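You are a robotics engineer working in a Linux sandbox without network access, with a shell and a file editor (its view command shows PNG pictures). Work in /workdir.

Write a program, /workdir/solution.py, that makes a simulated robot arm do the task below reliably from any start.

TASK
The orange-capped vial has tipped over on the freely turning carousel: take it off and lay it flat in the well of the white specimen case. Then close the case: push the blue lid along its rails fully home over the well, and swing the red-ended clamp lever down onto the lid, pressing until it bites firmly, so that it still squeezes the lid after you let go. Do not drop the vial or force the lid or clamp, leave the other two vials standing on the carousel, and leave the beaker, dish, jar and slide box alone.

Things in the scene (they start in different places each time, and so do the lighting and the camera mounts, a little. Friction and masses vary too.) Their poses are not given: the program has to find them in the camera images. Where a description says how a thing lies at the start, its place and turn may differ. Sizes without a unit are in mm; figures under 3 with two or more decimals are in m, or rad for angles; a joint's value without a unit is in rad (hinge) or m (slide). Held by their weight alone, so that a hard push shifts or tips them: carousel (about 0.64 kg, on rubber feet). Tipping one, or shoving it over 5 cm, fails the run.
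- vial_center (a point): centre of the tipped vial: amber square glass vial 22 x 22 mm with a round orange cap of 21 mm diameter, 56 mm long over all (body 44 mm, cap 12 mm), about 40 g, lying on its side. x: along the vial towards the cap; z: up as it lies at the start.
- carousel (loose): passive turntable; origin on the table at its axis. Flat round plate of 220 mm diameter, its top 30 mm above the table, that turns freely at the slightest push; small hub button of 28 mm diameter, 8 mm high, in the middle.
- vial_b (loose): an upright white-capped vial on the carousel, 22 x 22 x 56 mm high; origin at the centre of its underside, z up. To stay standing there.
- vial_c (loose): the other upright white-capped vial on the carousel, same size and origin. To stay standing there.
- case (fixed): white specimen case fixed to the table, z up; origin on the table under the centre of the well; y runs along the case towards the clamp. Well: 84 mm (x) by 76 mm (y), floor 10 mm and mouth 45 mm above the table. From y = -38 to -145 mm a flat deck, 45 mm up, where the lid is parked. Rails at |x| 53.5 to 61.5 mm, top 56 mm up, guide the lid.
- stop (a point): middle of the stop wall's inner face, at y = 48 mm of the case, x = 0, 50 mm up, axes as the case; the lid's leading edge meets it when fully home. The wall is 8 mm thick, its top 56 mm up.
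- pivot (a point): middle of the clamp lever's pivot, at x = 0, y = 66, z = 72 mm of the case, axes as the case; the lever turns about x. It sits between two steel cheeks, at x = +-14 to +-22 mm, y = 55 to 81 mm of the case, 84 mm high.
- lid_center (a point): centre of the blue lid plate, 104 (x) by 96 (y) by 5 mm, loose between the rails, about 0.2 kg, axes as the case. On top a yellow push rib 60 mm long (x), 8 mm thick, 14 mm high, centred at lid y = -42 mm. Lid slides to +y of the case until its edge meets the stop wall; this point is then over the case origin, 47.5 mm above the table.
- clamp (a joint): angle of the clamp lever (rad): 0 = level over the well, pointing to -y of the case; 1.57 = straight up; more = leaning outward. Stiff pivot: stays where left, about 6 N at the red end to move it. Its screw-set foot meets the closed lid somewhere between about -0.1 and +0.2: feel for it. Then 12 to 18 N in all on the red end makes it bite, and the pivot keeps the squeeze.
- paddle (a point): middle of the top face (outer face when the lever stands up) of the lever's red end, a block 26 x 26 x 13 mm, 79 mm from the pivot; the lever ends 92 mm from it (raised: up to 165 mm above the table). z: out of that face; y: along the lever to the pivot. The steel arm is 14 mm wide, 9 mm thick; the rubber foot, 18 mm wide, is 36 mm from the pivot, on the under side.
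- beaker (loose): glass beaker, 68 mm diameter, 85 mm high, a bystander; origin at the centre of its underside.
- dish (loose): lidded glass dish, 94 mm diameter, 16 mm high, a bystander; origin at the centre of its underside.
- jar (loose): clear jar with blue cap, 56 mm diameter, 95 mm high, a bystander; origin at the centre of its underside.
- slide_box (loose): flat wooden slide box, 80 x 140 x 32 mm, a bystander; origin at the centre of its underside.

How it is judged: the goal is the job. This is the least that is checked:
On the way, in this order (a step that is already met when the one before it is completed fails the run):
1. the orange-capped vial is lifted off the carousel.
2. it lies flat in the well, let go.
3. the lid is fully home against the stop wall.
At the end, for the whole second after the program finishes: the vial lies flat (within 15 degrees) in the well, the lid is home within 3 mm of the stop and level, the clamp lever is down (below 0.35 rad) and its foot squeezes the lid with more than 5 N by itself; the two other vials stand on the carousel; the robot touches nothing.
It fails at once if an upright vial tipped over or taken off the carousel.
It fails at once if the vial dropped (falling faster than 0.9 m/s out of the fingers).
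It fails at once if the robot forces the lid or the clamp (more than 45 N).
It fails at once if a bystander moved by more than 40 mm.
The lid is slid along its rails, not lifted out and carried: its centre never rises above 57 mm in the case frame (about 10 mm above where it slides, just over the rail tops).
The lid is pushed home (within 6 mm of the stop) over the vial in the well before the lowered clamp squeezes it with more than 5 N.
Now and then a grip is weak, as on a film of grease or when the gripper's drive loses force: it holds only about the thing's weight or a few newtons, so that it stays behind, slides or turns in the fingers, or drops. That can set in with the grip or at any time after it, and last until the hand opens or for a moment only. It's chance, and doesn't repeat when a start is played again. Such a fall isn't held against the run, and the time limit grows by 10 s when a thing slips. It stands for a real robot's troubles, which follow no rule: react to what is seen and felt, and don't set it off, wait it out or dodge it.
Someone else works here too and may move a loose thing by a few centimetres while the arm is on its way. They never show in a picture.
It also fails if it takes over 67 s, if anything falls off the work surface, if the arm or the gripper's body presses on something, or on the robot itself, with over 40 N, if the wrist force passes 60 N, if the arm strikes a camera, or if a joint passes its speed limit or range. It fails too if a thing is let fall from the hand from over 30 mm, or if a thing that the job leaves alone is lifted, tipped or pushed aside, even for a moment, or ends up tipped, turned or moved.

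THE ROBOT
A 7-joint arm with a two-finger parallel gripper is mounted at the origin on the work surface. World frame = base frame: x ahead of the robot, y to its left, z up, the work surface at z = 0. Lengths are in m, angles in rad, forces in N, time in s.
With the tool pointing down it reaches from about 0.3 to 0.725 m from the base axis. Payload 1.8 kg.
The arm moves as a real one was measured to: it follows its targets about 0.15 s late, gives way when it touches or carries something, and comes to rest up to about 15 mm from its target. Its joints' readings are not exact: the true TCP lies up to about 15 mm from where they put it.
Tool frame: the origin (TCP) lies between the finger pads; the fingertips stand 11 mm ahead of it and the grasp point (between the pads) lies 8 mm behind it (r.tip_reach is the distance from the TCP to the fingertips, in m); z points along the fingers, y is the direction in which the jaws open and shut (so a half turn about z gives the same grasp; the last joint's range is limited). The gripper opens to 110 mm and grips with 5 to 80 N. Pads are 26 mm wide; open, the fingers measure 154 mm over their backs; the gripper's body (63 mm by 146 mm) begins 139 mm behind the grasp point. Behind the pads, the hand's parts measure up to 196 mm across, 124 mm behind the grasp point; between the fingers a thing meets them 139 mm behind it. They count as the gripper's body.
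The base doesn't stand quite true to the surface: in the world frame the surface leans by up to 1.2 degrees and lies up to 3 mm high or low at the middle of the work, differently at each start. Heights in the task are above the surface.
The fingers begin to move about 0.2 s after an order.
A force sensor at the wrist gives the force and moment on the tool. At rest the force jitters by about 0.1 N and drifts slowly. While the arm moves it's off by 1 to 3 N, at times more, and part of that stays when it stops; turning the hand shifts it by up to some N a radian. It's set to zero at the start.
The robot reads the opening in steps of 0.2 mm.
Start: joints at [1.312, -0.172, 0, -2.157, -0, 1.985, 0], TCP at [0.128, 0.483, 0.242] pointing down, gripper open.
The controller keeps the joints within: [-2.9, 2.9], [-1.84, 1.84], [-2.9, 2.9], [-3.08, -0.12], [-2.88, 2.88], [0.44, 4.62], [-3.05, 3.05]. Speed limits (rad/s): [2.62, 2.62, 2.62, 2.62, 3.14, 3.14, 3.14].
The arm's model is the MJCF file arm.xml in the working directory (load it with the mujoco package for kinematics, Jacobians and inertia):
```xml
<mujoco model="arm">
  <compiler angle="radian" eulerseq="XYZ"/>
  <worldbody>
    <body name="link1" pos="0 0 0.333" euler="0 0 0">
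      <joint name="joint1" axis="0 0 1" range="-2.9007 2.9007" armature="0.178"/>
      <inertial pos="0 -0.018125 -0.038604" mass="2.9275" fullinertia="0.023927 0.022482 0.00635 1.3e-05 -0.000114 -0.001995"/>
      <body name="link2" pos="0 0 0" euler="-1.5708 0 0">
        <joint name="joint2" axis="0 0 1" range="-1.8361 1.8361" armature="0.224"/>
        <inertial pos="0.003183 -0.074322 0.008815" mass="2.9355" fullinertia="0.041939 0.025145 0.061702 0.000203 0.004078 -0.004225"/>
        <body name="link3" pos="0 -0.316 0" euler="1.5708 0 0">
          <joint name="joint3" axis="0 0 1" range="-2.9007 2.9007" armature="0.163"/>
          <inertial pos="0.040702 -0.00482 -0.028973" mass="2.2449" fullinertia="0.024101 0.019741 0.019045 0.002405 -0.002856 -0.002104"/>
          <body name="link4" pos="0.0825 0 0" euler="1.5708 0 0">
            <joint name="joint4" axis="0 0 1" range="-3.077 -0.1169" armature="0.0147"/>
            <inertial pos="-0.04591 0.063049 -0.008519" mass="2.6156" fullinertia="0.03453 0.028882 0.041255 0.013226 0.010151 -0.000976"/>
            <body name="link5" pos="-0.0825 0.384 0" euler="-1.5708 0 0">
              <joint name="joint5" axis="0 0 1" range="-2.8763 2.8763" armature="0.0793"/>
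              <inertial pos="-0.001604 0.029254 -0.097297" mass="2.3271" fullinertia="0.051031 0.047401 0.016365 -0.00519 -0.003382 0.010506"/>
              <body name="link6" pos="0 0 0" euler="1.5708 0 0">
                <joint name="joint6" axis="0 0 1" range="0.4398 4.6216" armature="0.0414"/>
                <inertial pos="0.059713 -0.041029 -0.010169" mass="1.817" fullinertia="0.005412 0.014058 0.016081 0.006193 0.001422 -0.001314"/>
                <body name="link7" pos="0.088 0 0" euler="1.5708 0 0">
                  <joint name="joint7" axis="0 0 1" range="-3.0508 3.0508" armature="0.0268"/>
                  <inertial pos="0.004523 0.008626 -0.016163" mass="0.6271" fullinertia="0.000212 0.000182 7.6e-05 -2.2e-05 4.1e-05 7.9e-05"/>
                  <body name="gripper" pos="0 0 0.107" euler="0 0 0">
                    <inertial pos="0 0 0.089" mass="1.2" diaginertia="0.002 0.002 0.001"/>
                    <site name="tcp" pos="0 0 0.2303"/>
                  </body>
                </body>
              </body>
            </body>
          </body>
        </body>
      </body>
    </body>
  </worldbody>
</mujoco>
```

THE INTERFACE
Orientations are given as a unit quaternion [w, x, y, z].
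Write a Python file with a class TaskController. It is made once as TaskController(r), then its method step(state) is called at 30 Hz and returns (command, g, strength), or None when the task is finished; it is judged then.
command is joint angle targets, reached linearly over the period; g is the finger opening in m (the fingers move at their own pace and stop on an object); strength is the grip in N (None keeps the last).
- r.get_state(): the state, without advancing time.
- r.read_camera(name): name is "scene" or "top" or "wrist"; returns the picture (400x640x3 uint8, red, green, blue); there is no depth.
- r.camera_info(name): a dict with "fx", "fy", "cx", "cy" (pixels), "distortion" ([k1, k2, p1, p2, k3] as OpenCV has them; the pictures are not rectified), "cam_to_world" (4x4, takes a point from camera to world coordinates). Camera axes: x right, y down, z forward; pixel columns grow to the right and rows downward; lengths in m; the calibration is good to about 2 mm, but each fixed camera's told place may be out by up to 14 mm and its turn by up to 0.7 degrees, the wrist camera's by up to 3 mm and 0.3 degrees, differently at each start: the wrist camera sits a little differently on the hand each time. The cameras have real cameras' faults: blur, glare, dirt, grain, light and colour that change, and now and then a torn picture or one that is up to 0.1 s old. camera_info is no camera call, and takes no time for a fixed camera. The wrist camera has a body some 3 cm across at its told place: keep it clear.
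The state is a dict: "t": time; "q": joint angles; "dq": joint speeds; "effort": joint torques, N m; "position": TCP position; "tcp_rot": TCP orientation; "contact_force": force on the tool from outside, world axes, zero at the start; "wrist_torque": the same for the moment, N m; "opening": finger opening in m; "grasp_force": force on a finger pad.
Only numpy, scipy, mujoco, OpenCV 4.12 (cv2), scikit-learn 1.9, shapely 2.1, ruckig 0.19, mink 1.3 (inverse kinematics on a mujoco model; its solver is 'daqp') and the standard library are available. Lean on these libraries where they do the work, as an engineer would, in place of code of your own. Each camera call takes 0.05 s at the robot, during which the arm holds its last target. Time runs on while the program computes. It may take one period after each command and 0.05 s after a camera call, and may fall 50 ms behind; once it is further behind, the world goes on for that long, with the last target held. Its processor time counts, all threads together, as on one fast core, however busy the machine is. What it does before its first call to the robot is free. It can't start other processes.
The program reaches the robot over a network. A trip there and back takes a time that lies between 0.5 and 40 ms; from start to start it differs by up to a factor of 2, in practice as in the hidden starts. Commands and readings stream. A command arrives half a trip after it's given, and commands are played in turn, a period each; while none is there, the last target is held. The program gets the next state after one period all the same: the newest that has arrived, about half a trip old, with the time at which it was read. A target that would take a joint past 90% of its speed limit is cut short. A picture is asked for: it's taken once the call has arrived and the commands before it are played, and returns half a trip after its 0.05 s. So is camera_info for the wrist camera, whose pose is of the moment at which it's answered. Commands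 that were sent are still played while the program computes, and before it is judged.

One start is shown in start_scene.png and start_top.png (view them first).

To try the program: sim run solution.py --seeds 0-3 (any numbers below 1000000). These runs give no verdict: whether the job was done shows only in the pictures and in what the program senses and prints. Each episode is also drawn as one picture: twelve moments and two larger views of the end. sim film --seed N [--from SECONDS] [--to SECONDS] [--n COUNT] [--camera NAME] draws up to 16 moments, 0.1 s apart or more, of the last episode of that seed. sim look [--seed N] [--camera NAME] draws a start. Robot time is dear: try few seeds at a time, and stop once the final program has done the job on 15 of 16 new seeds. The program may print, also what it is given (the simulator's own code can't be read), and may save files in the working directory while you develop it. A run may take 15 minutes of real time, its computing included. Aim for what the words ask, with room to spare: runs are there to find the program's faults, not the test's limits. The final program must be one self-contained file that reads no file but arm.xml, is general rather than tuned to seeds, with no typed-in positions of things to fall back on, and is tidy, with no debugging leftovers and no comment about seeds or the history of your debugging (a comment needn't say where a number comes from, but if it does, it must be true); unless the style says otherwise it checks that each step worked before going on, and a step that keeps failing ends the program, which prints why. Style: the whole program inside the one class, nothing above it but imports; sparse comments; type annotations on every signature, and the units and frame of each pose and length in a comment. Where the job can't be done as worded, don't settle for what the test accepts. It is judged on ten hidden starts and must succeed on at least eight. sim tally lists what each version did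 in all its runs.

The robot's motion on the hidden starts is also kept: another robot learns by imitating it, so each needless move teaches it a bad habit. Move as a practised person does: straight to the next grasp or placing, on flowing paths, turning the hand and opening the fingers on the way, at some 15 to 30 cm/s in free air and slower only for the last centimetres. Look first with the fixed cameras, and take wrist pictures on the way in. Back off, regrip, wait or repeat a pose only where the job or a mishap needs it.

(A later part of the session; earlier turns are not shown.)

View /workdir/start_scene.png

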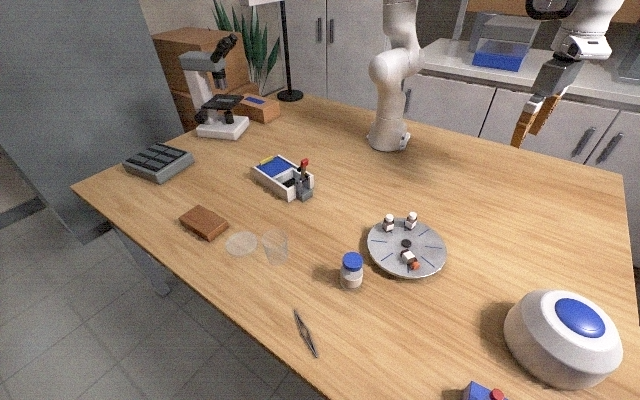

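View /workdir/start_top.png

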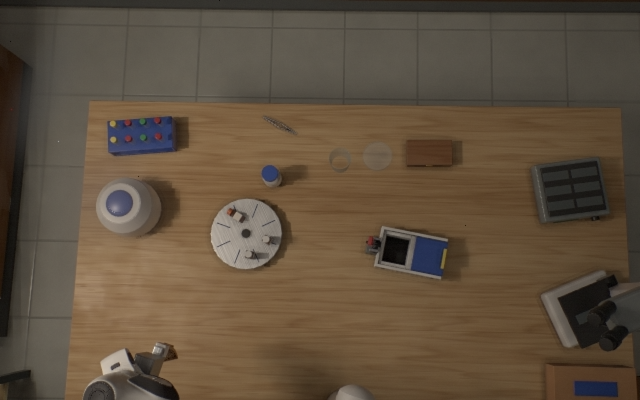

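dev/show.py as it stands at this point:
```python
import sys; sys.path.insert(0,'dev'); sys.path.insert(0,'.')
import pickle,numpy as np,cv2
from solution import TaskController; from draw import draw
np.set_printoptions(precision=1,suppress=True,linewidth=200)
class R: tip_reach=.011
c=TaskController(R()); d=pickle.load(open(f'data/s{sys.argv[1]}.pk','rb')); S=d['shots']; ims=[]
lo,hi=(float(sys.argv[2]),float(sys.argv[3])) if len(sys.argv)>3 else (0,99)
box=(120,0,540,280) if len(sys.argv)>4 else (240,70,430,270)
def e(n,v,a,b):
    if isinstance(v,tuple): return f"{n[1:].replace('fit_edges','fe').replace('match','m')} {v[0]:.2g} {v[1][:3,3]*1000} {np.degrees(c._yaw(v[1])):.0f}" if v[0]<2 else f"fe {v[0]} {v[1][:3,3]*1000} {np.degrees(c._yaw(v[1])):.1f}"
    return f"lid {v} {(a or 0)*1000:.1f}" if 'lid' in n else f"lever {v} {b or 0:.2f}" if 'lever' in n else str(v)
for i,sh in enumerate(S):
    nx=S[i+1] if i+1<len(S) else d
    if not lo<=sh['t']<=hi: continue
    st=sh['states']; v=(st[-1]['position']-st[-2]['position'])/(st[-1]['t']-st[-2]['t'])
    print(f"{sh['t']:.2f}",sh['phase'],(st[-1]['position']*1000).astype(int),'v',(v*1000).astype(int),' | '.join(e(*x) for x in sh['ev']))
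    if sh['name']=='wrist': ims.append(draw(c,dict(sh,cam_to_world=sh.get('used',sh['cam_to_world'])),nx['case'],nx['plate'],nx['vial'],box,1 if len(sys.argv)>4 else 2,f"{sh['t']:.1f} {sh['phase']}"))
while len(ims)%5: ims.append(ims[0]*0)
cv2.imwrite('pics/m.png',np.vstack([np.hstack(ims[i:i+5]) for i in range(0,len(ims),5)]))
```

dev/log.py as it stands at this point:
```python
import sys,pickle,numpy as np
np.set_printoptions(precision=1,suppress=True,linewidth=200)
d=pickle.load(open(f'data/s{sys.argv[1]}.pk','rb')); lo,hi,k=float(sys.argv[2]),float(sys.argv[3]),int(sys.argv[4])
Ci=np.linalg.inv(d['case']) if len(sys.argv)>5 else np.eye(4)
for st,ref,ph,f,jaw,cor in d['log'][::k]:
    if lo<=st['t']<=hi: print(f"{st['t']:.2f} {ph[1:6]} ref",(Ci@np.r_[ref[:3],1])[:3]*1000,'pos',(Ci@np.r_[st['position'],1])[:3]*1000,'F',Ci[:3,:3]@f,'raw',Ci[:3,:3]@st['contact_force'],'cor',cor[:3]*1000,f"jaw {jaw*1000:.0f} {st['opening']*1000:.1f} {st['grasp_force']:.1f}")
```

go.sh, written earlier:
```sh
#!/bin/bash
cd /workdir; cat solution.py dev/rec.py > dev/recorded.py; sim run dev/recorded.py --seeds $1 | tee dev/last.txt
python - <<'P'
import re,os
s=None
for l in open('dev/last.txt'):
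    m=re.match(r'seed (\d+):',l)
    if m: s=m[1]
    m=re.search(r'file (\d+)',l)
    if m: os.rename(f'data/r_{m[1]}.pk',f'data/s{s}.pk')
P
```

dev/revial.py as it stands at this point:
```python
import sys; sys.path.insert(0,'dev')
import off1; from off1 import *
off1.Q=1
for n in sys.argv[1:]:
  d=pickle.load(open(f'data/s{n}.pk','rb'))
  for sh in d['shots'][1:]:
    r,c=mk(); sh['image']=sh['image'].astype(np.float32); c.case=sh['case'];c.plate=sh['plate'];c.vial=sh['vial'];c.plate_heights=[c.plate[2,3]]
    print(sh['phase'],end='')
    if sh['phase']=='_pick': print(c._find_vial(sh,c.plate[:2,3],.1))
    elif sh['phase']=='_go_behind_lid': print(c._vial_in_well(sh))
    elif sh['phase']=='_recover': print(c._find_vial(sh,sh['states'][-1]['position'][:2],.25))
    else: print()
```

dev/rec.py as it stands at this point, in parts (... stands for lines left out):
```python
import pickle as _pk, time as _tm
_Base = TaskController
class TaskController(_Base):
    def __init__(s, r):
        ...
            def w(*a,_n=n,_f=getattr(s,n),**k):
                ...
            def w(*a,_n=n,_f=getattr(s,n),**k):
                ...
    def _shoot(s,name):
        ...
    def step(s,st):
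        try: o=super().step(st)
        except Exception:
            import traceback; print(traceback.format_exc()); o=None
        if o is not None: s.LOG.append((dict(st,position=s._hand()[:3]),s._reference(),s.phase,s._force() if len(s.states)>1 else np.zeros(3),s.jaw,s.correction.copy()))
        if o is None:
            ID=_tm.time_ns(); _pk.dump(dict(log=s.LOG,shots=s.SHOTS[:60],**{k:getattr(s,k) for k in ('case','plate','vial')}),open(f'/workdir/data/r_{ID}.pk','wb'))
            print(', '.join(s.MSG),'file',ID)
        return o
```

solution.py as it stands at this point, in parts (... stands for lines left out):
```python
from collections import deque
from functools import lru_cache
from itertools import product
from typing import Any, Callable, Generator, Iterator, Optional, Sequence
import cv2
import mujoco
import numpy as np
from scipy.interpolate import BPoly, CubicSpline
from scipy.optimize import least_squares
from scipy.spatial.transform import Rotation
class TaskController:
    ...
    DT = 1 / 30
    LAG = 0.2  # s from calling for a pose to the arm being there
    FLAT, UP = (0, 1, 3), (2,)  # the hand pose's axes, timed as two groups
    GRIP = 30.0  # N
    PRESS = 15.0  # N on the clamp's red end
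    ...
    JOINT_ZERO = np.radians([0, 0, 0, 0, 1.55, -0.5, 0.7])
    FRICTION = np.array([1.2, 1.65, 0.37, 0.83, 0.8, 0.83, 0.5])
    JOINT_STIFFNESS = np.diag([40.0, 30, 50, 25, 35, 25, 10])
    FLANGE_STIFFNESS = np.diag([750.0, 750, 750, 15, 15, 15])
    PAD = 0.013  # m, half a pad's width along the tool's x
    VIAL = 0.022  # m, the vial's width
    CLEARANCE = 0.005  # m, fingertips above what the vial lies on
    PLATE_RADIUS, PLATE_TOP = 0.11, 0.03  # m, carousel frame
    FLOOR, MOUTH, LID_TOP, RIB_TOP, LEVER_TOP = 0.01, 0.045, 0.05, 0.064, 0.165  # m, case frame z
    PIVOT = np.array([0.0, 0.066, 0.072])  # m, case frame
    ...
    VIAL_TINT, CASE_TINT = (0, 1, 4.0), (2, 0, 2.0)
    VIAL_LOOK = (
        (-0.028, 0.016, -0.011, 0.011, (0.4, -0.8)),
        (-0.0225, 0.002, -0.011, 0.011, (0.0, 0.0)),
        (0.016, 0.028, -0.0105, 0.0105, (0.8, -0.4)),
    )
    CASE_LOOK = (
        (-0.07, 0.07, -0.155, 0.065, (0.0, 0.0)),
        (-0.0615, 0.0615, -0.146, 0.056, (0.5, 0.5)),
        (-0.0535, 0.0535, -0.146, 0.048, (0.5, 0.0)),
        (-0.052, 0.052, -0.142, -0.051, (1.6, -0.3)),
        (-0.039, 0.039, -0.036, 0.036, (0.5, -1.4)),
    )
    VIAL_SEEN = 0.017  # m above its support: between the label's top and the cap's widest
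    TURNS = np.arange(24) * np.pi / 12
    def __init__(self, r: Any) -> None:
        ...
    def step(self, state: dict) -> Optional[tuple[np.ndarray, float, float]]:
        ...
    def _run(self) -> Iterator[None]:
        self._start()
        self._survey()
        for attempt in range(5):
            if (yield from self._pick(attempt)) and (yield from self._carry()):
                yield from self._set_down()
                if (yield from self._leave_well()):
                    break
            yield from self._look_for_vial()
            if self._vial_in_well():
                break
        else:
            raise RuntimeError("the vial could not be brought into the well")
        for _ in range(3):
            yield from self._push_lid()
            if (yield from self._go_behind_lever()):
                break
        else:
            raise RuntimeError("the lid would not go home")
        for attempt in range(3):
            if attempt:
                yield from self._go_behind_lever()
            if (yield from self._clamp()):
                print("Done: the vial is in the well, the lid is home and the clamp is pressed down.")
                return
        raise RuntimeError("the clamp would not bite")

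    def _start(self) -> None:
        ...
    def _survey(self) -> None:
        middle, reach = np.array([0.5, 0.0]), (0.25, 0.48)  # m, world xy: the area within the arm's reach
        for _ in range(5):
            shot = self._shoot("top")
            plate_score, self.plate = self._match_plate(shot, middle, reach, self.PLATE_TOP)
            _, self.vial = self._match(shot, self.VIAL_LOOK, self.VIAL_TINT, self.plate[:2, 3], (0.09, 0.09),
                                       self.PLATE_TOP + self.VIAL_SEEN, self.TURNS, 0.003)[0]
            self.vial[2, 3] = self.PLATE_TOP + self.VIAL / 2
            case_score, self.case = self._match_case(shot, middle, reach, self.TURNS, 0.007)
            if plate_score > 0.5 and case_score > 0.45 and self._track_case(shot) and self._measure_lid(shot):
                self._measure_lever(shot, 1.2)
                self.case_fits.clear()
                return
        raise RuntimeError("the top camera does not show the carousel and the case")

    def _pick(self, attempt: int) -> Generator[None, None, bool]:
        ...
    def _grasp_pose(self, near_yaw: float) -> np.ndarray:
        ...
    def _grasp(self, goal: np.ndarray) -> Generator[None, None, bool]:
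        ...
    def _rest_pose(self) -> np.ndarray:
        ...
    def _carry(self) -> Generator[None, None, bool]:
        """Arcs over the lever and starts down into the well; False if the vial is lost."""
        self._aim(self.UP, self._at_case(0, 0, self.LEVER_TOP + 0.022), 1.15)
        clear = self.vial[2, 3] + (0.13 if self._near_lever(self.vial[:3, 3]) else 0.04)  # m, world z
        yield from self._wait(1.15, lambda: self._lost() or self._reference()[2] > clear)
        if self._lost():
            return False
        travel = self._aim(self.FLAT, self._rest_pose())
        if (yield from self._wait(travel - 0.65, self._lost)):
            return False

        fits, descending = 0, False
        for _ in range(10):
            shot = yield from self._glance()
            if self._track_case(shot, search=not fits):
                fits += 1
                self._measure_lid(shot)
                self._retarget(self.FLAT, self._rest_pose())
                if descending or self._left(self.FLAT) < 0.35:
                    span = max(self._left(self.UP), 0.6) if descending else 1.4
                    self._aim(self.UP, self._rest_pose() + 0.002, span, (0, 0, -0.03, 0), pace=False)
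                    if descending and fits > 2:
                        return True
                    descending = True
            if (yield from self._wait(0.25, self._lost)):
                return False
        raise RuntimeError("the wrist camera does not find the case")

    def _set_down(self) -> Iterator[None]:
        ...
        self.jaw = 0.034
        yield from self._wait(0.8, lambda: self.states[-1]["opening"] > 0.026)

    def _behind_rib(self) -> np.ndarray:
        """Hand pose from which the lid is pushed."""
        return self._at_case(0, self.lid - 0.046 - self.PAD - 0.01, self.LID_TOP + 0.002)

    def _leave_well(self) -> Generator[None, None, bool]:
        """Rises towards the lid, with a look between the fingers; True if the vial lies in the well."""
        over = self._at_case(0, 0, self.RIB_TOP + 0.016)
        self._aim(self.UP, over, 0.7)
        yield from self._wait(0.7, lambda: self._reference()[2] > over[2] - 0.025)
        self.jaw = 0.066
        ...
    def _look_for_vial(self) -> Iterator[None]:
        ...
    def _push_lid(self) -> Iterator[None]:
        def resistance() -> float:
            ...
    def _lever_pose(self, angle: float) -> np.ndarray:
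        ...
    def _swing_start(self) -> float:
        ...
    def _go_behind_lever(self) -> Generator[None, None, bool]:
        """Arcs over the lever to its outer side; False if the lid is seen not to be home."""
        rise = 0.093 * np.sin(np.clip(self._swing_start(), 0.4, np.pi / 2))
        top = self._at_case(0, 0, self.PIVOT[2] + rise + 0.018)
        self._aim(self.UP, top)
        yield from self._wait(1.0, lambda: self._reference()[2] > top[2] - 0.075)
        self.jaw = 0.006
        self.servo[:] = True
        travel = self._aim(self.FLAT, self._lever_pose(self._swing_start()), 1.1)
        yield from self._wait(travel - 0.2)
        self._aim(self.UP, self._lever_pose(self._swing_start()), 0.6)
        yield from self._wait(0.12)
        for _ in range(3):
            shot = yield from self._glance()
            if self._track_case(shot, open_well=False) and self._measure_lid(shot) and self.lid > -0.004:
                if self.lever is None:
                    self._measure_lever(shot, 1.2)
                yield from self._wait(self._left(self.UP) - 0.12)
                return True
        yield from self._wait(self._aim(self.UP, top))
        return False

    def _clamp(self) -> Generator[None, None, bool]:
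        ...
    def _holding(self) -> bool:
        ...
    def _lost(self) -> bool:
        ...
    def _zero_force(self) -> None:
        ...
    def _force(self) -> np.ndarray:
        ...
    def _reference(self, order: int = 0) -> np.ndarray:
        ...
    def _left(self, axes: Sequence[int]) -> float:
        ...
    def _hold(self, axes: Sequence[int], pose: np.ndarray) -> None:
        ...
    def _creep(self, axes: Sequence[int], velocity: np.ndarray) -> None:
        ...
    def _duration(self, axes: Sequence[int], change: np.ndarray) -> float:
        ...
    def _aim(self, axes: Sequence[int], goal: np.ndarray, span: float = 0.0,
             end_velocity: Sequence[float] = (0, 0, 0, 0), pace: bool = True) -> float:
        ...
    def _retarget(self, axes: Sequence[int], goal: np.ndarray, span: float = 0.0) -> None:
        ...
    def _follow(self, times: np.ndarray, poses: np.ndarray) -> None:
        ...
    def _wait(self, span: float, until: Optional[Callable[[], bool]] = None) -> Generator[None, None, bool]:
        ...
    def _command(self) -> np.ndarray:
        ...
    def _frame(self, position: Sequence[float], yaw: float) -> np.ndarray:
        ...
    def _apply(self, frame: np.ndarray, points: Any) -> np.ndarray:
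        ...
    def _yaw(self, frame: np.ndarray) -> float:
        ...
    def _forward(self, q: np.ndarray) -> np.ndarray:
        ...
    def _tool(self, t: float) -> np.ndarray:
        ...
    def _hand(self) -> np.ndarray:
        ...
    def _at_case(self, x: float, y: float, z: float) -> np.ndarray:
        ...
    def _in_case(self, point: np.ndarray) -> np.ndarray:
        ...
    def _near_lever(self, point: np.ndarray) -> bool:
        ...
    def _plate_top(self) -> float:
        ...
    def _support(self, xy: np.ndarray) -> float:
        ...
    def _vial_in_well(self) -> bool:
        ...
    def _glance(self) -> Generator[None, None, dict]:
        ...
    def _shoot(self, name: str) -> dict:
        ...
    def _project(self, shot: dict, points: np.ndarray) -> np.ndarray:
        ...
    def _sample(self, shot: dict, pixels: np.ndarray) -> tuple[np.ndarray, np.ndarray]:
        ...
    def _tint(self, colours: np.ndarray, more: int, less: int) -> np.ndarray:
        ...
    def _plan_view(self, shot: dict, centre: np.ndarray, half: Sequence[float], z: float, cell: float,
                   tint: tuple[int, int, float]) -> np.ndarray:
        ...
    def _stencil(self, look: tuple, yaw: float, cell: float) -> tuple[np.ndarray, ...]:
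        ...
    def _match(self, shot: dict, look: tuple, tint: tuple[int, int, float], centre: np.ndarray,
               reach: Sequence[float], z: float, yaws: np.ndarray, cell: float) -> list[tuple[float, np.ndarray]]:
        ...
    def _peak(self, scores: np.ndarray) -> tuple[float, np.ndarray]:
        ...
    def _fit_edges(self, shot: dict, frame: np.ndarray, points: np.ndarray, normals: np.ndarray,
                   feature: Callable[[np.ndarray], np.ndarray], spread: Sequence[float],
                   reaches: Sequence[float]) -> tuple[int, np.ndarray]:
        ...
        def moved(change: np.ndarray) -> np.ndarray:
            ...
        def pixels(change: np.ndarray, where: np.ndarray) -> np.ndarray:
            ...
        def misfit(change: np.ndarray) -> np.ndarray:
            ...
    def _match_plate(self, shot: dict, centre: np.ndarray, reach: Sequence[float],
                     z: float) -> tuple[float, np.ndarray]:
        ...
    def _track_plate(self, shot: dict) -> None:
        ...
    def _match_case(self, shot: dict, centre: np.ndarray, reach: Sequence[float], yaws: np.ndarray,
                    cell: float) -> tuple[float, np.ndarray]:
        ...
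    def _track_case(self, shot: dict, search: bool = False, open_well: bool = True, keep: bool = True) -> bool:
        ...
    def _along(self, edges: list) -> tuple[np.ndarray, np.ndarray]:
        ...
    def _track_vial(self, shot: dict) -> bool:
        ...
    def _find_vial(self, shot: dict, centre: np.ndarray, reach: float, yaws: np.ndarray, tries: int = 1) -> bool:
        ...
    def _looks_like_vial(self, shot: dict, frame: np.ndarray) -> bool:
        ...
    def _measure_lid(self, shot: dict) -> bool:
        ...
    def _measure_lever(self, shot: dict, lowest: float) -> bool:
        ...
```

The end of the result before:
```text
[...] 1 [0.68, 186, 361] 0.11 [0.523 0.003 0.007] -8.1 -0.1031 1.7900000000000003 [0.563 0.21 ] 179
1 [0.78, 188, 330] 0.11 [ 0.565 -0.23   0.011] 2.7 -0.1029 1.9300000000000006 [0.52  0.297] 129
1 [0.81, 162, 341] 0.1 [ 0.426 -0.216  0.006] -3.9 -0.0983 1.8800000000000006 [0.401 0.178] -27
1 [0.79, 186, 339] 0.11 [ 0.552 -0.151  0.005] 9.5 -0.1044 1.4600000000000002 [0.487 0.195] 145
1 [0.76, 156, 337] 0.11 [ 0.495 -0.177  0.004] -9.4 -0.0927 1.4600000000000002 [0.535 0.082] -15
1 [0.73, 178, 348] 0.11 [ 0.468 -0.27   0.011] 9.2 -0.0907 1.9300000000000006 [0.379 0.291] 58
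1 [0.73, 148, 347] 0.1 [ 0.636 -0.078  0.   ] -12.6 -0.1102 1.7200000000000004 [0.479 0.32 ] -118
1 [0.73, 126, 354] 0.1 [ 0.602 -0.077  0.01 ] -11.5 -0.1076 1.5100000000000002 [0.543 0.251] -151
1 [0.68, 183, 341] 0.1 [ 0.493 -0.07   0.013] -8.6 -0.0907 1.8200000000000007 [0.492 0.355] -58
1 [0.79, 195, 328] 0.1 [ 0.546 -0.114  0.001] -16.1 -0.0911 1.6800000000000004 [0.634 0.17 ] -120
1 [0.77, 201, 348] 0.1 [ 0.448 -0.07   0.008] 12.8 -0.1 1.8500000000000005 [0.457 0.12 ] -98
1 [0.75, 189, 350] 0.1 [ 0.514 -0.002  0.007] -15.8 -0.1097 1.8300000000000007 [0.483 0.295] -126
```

```bash
cd /workdir; dev/go.sh 4,6,7,8 || true
```

```text
seed 4: ran (18.52 s, 0.19 s of it while the program computed)
  peaks : {'wrist_N': 17.07, 'joint_speed': 0.58}
    Done: the vial is in the well, the lid is home and the clamp is pressed down.
    pick 4.4, carry 7.0, set_down 8.6, leave_well 9.5, push_lid 11.9, go_behind_lever 13.8, clamp 17.2 file 1799222480789494698
seed 6: ran (18.48 s, 0.36 s of it while the program computed)
  peaks : {'wrist_N': 17.64, 'joint_speed': 0.35}
    Done: the vial is in the well, the lid is home and the clamp is pressed down.
    pick 4.3, carry 6.7, set_down 8.4, leave_well 9.3, push_lid 11.6, go_behind_lever 13.6, clamp 17.2 file 1799222482372296501
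seed 7: ran (17.32 s, 0.2 s of it while the program computed)
  peaks : {'wrist_N': 17.84, 'joint_speed': 0.54}
    Done: the vial is in the well, the lid is home and the clamp is pressed down.
    pick 4.0, carry 5.9, set_down 7.6, leave_well 8.5, push_lid 10.7, go_behind_lever 12.6, clamp 16.0 file 1799222480934528192
seed 8: ran (17.66 s, 0.21 s of it while the program computed)
  peaks : {'wrist_N': 17.14, 'joint_speed': 0.32}
    Done: the vial is in the well, the lid is home and the clamp is pressed down.
    pick 3.9, carry 6.2, set_down 7.9, leave_well 8.8, push_lid 11.1, go_behind_lever 12.9, clamp 16.4 file 1799222480717240647
4 run
```

```bash
cd /workdir; cat > dev/sum.py <<'E'
import sys,pickle,numpy as np
np.set_printoptions(precision=1,suppress=True,linewidth=220)
for n in sys.argv[1:]:
    d=pickle.load(open(f'data/s{n}.pk','rb')); L=d['log']; Ci=np.linalg.inv(d['case']); S=d['shots']
    loc=lambda l:(Ci@np.r_[l[0]['position'],1])[:3]*1000-[0,0,11]
    try:
        g=[l for l in L if l[2]=='_pick'][-1]; V=[s for s in S if s['phase']=='_carry'][0]['vial']
        ge=(np.linalg.inv(V)@np.r_[g[0]['position'],1])[:3]*1000
        sd=[l for l in L if l[2]=='_set_down']; rel=[l for l in sd if l[4]>0][0]
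        P=[l for l in L if l[2]=='_push_lid']; C=[l for l in L if l[2]=='_clamp']; k=np.argmax([l[3][2] for l in C])
        lid=[e[2] for s in S for e in s['ev'] if e[0]=='_measure_lid'][-1]; lev=[e[3] for s in S for e in s['ev'] if e[0]=='_measure_lever']
        sc=[e[1][0] for s in S if s['phase']=='_leave_well' for e in s['ev'] if e[0]=='_match'][-1]
        print(n,'grasp',ge,'release',loc(rel),'pkF',max(l[3][2] for l in sd).round(1),'vial',(Ci@d['vial'])[:2,3]*1000,f'{sc:.2f}','push',loc(P[-1]),Ci[:3,:3]@P[-1][3],f'lid {lid*1000:.1f}','press',loc(C[k]),Ci[:3,:3]@C[k][3],'raw',C[k][0]['contact_force'][2].round(1),'end',C[-1][0]['contact_force'][2].round(1),'lev',np.round([x or 9 for x in lev],2).tolist(),'pics',len(S))
    except Exception as e: print(n,repr(e))
E
cat > dev/plot.py <<'E'
import sys,pickle,numpy as np,cv2
rows=[]
for n in sys.argv[1:]:
    d=pickle.load(open(f'data/s{n}.pk','rb')); L=d['log']; t=np.array([l[0]['t'] for l in L]); P=np.array([l[0]['position'] for l in L]); v=np.linalg.norm(np.diff(P,axis=0),axis=1)/np.maximum(np.diff(t),1e-3)
    im=np.full((330,1900,3),255,np.uint8); sx=1300/max(t[-1],18)
    for y in range(5): cv2.line(im,(0,320-y*70),(1300,320-y*70),(220,220,220))
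    for s in d['shots']: cv2.line(im,(int(s['t']*sx),0),(int(s['t']*sx),330),(200,230,200))
    pl=lambda x,y,c:cv2.polylines(im,[np.c_[x,y].astype(np.int32)],False,c,1,cv2.LINE_AA)
    pl(t[1:]*sx,320-v*700,(255,0,0)); pl(t*sx,320-np.array([np.linalg.norm(l[0]['contact_force']) for l in L])*7,(0,0,255)); pl(t*sx,320-np.array([l[0]['opening'] for l in L])*700,(0,150,0))
    Q=(np.linalg.inv(d['case'])@np.c_[P,np.ones(len(P))].T).T; pl(1540+Q[:,1]*1200,325-Q[:,2]*1200,(0,0,0)); pl(1540+Q[:,1]*1200,40-Q[:,0]*1200,(200,0,200))
    cv2.putText(im,n,(5,20),0,.6,(0,0,0)); rows.append(im)
cv2.imwrite('pics/p.png',np.vstack(rows))
E
python dev/sum.py 4 6 7 8; python dev/plot.py 4 6 7 8; python dev/show.py 4
```

View /workdir/pics/p.png

View /workdir/pics/m.png

```text
4 grasp [-2.1 -0.6  9.5] release [ 2.2 -1.  17.3] pkF 8.1 vial [1.3 2.2] 0.56 push [ -1.7 -58.8  53.3] [-0.  -6.3  2.3] lid -2.5 press [ 0.4 -3.1 79.4] [-2.7 -2.9 16.7] raw 16.9 end 0.3 lev [1.75, -0.0] pics 11
6 grasp [-0.2  0.5  7.5] release [ 1.2  0.8 13.4] pkF 8.6 vial [-1.5  0.1] 0.68 push [ -1.9 -58.1  53.9] [-1.  -5.9  0.7] lid -2.2 press [ 0.6 -1.8 76.9] [-3.4 -1.7 17.4] raw 17.9 end 1.8 lev [1.88, 0.01] pics 14
7 grasp [-1.9  1.6  8.9] release [ 1.5  3.3 15.9] pkF 8.6 vial [1.2 4.3] 0.71 push [ -1.4 -60.2  54.3] [-0.1 -5.7  1.1] lid -3.9 press [ 0.3 -3.2 74.2] [-2.6 -2.3 17.9] raw 18.2 end -0.0 lev [1.46, -0.03] pics 11
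8 grasp [-1.7  0.1  5.6] release [ 0.8  0.4 13.1] pkF 10.2 vial [0.8 6.3] 0.70 push [ -1.3 -61.4  53.7] [-0.8 -6.   1.1] lid -2.9 press [ 1.1 -4.2 72.8] [-5.2 -1.4 16.8] raw 16.1 end 1.1 lev [1.46, -0.01] pics 12
0.06  [127 482 241] v [0 0 0] m_plate 0.93 [592. 156.  30.] 0 | m 0.76 [640. 123.  47.] -143 | m 0.82 [ 518.7 -166.5   50. ] -15 | fe 169 [ 520.6 -166.3    1.1] -14.8 | fe 331 [ 521.7 -166.7   -3.6] -15.0 | lid True -104.6 | lever True 1.75
2.53 _pick [580 137 174] v [ 167 -124  -38] m_plate 0.89 [608. 156.  30.] 0 | fe 81 [607.2 155.1  35.2] 0.0 | m 0.78 [655.2 125.1  52.2] -144 | m 0.8 [655.2 123.7  52.2] -145 | True
2.86 _pick [619 114 167] v [118 -28  -2] m_plate 0.86 [607.2 155.1  35.2] 0 | fe 80 [608.2 154.1  34.9] 0.0 | m 0.76 [656.2 122.7  52. ] -144 | m 0.77 [656.2 122.7  52. ] -144 | True
3.17 _pick [660 122 160] v [102  13 -62] m_plate 0.72 [608.2 154.1  35. ] 0 | fe 66 [608.7 153.3  36.6] 0.0 | m 0.69 [656.7 121.9  52.2] -143 | m 0.7 [656.7 121.9  52.2] -143 | True
3.50 _pick [660 119 135] v [ -1  -4 -90] m_plate 0.62 [608.7 153.3  35.2] 0 | fe 52 [608.9 153.9  34.8] 0.0 | m 0.7 [656.9 122.5  52. ] -143 | m 0.72 [656.9 121.1  52. ] -144 | True
6.25 _carry [568 -98 202] v [-101 -234   -2] m 0.75 [ 539.9 -170.7   55. ] -15 | fe 84 [ 543.5 -168.2   21.3] -14.1 | fe 174 [ 541.5 -169.5    9.7] -12.5 | lid True -103.8
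6.61 _carry [ 542 -158  203] v [ -33 -123    2] fe 132 [ 538.  -169.8   12.3] -14.0 | fe 243 [ 537.5 -170.     8.2] -14.0 | lid True -105.8
6.96 _carry [ 540 -174  201] v [ -5 -16 -23] fe 134 [ 537.  -169.7   10.7] -14.1 | fe 248 [ 536.7 -170.6    7.3] -14.3 | lid True -105.9
9.52 _leave_well [ 533 -186  101] v [-38 -74 -32] fe 105 [ 537. -172.    8.] -14.7 | fe 204 [ 536.6 -171.8    5.8] -14.6 | m 0.55 [ 537.5 -167.    35.2] 75 | m 0.56 [ 538.9 -168.4   35.2] 75 | True
13.50 _go_behind_lever [566 -69 200] v [ 8 68 -1] fe 156 [ 537.2 -170.9    9.8] -14.4 | fe 283 [ 536.7 -171.7    6.4] -14.4 | lid True -2.5
17.23 _clamp [ 545 -139  142] v [-19 -10 -15] lever True -0.00
```

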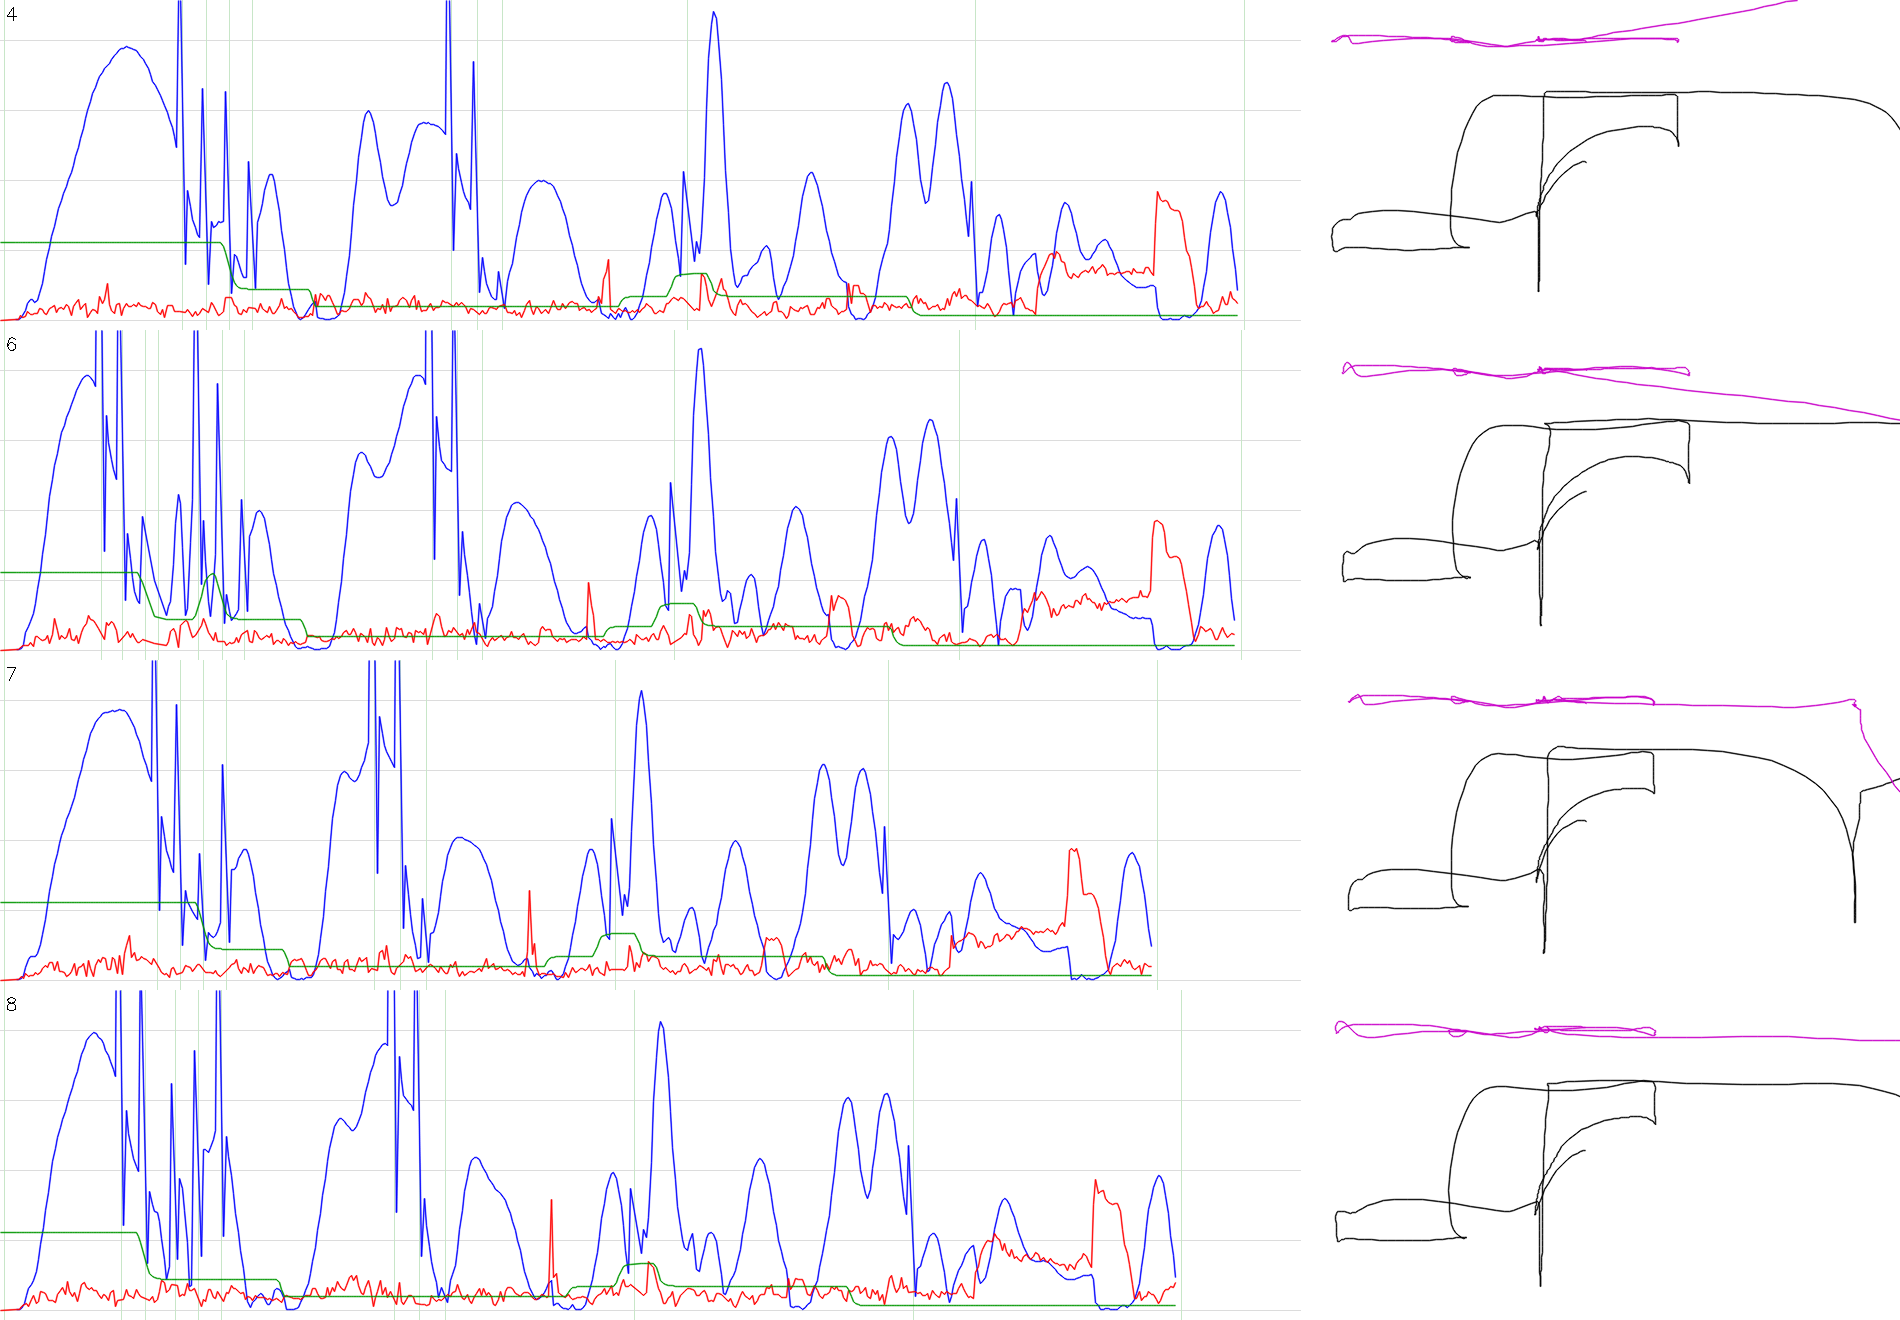

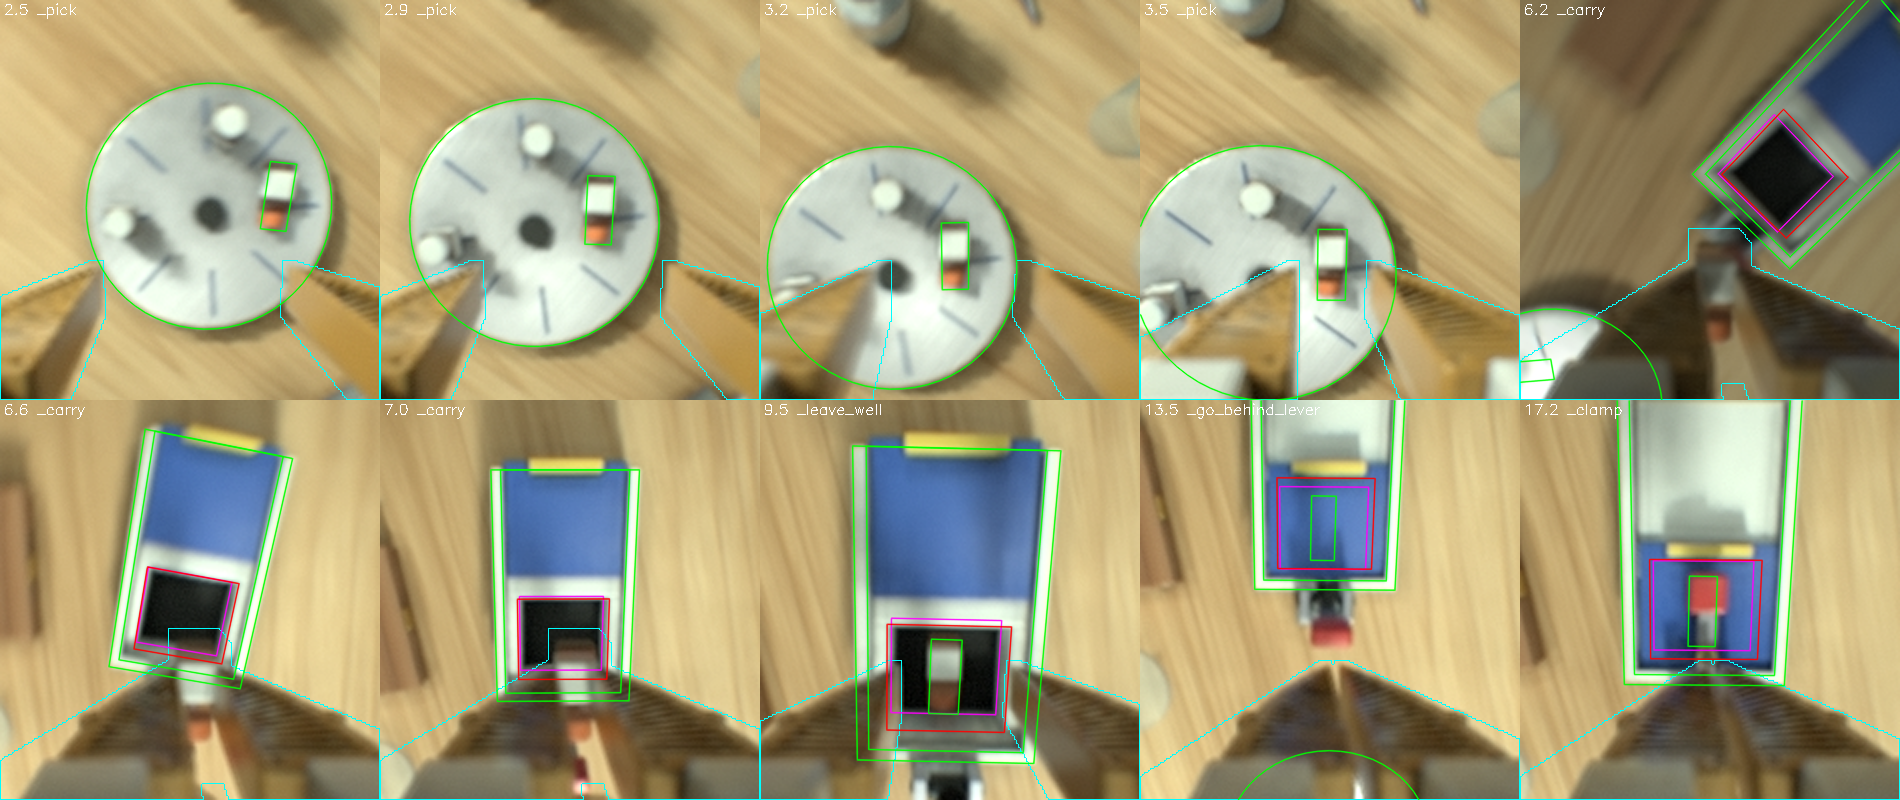

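```bash
cd /workdir; sed -i "s/dict(st,position=s._hand()\[:3\])/dict(s.states[-1],position=s._hand()[:3])/" dev/rec.py; python dev/log.py 4 9.2 10.6 2 c; python dev/show.py 6 0 5; cat > dev/lid.py <<'E'
import sys; sys.path.insert(0,'.')
import pickle,numpy as np,cv2
from solution import TaskController
np.set_printoptions(precision=2,suppress=True,linewidth=220)
class R: tip_reach=.011
c=TaskController(R()); ims=[]
for n in sys.argv[1:]:
    d=pickle.load(open(f'data/s{n}.pk','rb')); sh=[s for s in d['shots'] if s['phase']=='_go_behind_lever'][-1]; sh=dict(sh,cam_to_world=sh['used'],image=sh['image'].astype(np.float32))
    x,y=np.meshgrid(np.arange(-.07,.07,.0003),np.arange(-.07,.07,.0003)); col,_=c._sample(sh,c._project(sh,c._apply(d['case'],np.dstack([x,y,x*0+.05]))))
    im=np.clip(col[...,::-1]*255/np.percentile(col,99),0,255).astype(np.uint8).copy()
    for yy in(-.048,.048,.056): cv2.line(im,(0,int((yy+.07)/.0003)),(466,int((yy+.07)/.0003)),(0,255,0))
    ims.append(im)
cv2.imwrite('pics/p.png',np.hstack(ims))
E
python dev/lid.py 4 6 7 8
```

View /workdir/pics/p.png

View /workdir/pics/m.png

```text
9.22 leave ref [ 0.3 -2.2 90. ] pos [ 2.8 -0.9 71.9] F [ 0.3 -0.3  0.7] raw [2.3 0.1 0.2] cor [-3.4 -1.7  0.9] jaw 66 34.0 0.0
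9.29 leave ref [ 0.3 -5.4 91.4] pos [ 2.  -1.  82.9] F [1.5 0.  1.6] raw [2.2 1.5 1.2] cor [-3.4 -1.7 -0.3] jaw 66 48.2 0.0
9.36 leave ref [  0.3 -11.6  91.4] pos [ 0.3 -2.  91.1] F [0.3 0.8 3. ] raw [1.2 1.5 2.4] cor [-2.7 -1.4 -1.5] jaw 66 61.6 0.0
9.43 leave ref [  0.4 -25.6  91.4] pos [-1.  -4.6 95. ] F [-0.6  1.2  2.7] raw [-0.1  2.2  2.4] cor [-1.8 -0.6 -2.2] jaw 66 64.8 0.0
9.62 push_ ref [  0.5 -64.7  91.4] pos [ -4.6 -23.4  88.2] F [ 0.7 -0.1  0.6] raw [ 1.1 -0.6 -0.3] cor [ 0.1 -1.7  1.2] jaw 34 66.0 0.0
9.68 push_ ref [  0.5 -83.2  91.4] pos [ -5.1 -29.9  86. ] F [-0.2 -0.9  0.4] raw [ 0.4  1.3 -0.1] cor [ 0.6 -4.3  2.9] jaw 34 66.0 0.0
9.75 push_ ref [   0.6 -102.    91.4] pos [ -3.4 -40.7  86.3] F [-0.3  5.5  0.5] raw [0.7 6.1 0.2] cor [ 0.2 -6.4  3.7] jaw 34 66.0 0.0
9.82 push_ ref [   0.6 -120.    91.4] pos [ -0.2 -62.7  89.3] F [0.8 2.6 0.8] raw [ 1.6  2.4 -0.5] cor [-0.5 -4.8  3. ] jaw 34 61.2 0.0
9.88 push_ ref [   0.7 -136.3   91.4] pos [  1.4 -91.1  92.9] F [-0.4 -1.7  2.2] raw [-0.9 -1.3  2.1] cor [-0.   0.1  1.5] jaw 34 42.8 0.0
9.95 push_ ref [   0.7 -150.2   91.4] pos [   0.6 -118.6   95.1] F [ 0.3 -4.5  2.3] raw [ 0.6 -4.3  1.7] cor [1.7 5.8 0.1] jaw 34 36.1 0.0
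10.02 push_ ref [   0.7 -161.    91.4] pos [  -1.5 -139.3   94.8] F [-0.4 -5.6  2.3] raw [ 0.2 -4.3  0.9] cor [ 3.8  9.7 -0.4] jaw 34 34.5 0.0
10.08 push_ ref [   0.7 -168.4   91.4] pos [  -3.  -151.1   92.5] F [-2.3 -3.9  0.4] raw [-1.2 -2.4 -0.2] cor [ 5.2 10.3  0.2] jaw 34 34.2 0.0
10.15 push_ ref [   0.7 -172.7   90.9] pos [  -2.6 -156.    89.8] F [-1.2 -1.9 -0. ] raw [-0.5 -0.7 -0.4] cor [5.1 8.  1.5] jaw 34 34.0 0.0
10.22 push_ ref [   0.7 -174.4   88. ] pos [  -0.4 -157.6   88.1] F [-0.5  0.4  0.2] raw [ 0.5  2.  -0.2] cor [3.6 4.4 2.6] jaw 34 34.0 0.0
10.28 push_ ref [   0.7 -174.6   82.6] pos [   2.7 -159.9   88. ] F [ 0.7  1.2 -0.2] raw [ 1.4  1.6 -0.6] cor [1.4 1.5 3.3] jaw 34 34.0 0.0
10.35 push_ ref [   0.7 -174.6   75.7] pos [   3.9 -163.8   87.9] F [1.1 0.4 0.1] raw [ 1.7  1.3 -0.2] cor [-0.   0.2  3.6] jaw 34 34.0 0.0
10.42 push_ ref [   0.7 -174.6   69.3] pos [   2.1 -168.    86.3] F [-0.2  0.3  0.5] raw [-0.1  1.   0.1] cor [ 0.4 -0.1  3.4] jaw 34 34.0 0.0
10.48 push_ ref [   0.7 -174.6   65.1] pos [  -0.  -171.5   82.8] F [-0.8 -0.9  0.6] raw [-0.2  0.   0.3] cor [1.4 0.3 2.7] jaw 34 34.0 0.0
10.55 push_ ref [   0.7 -174.4   63.5] pos [  -1.3 -173.3   76.9] F [-1.1 -1.4  0.1] raw [-0.5 -0.3  0.5] cor [2.3 0.5 2.1] jaw 34 34.0 0.0
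0.06  [127 482 241] v [0 0 0] m_plate 0.94 [440. 160.  30.] 0 | m 0.64 [401. 178.  47.] -26 | m 0.81 [ 423. -214.   50.] 0 | fe 175 [ 425.2 -215.7   10.1] -3.7 | fe 344 [ 425.4 -215.7    6.9] -3.8 | lid True -98.2 | lever True 1.88
1.41 _pick [311 267 195] v [ 227 -259  -81] m_plate 0.86 [448. 168.  30.] 0 | fe 42 [444.4 172.5  40.2] 0.0
1.70 _pick [361 208 178] v [ 139 -161  -50] m_plate 0.88 [448. 168.  30.] 0 | fe 67 [445.4 170.3  39.1] 0.0 | m 0.68 [406.4 188.3  56.1] -26 | m 0.68 [405.  185.5  56.1] -24 | True
2.02 _pick [383 188 164] v [ 72 -20 -28] m_plate 0.91 [445.4 170.3  39.1] 0 | fe 83 [445.5 169.8  38.2] 0.0 | m 0.53 [405.1 185.   55.7] -26 | m 0.54 [405.1 185.   55.7] -24 | False | m 0.58 [460.5  70.8  55.7] -103 | m 0.61 [463.3  69.4  55.7] -99 | False | m 0.56 [469.7  69.4  55.7] -69 | False
2.19 _pick [398 185 157] v [ 57 -16 -44] m_plate 0.86 [445.5 169.8  38.7] 0 | fe 76 [445.9 169.5  38.1] 0.0 | m 0.52 [405.5 184.7  55.2] -27 | m 0.52 [405.5 184.7  55.2] -26 | False | m 0.58 [460.9  70.5  55.2] -100 | m 0.61 [462.3  69.1  55.2] -94 | False | m 0.54 [470.1  70.5  55.2] -57 | False
2.75 _pick [414 189 148] v [ 92  39 242] m_plate 0.83 [445.9 169.5  38.2] 0 | fe 72 [445.7 169.4  37.9] 0.0 | m 0.6 [405.3 184.6  55.2] -25 | m 0.63 [403.9 184.6  55.2] -25 | True
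3.08 _pick [403 181 154] v [ -67  -40 -108] m_plate 0.86 [445.7 169.4  38.2] 0 | fe 77 [445.4 169.5  37.6] 0.0 | m 0.54 [403.6 184.7  55. ] -27 | m 0.55 [405.  184.7  55. ] -26 | True
3.39 _pick [407 182 135] v [ 19   6 -95] m_plate 0.82 [445.4 169.5  38. ] 0 | fe 72 [445.4 169.6  38.4] 0.0 | m 0.56 [405.  184.8  55. ] -27 | m 0.57 [405.  186.2  55. ] -26 | True
```

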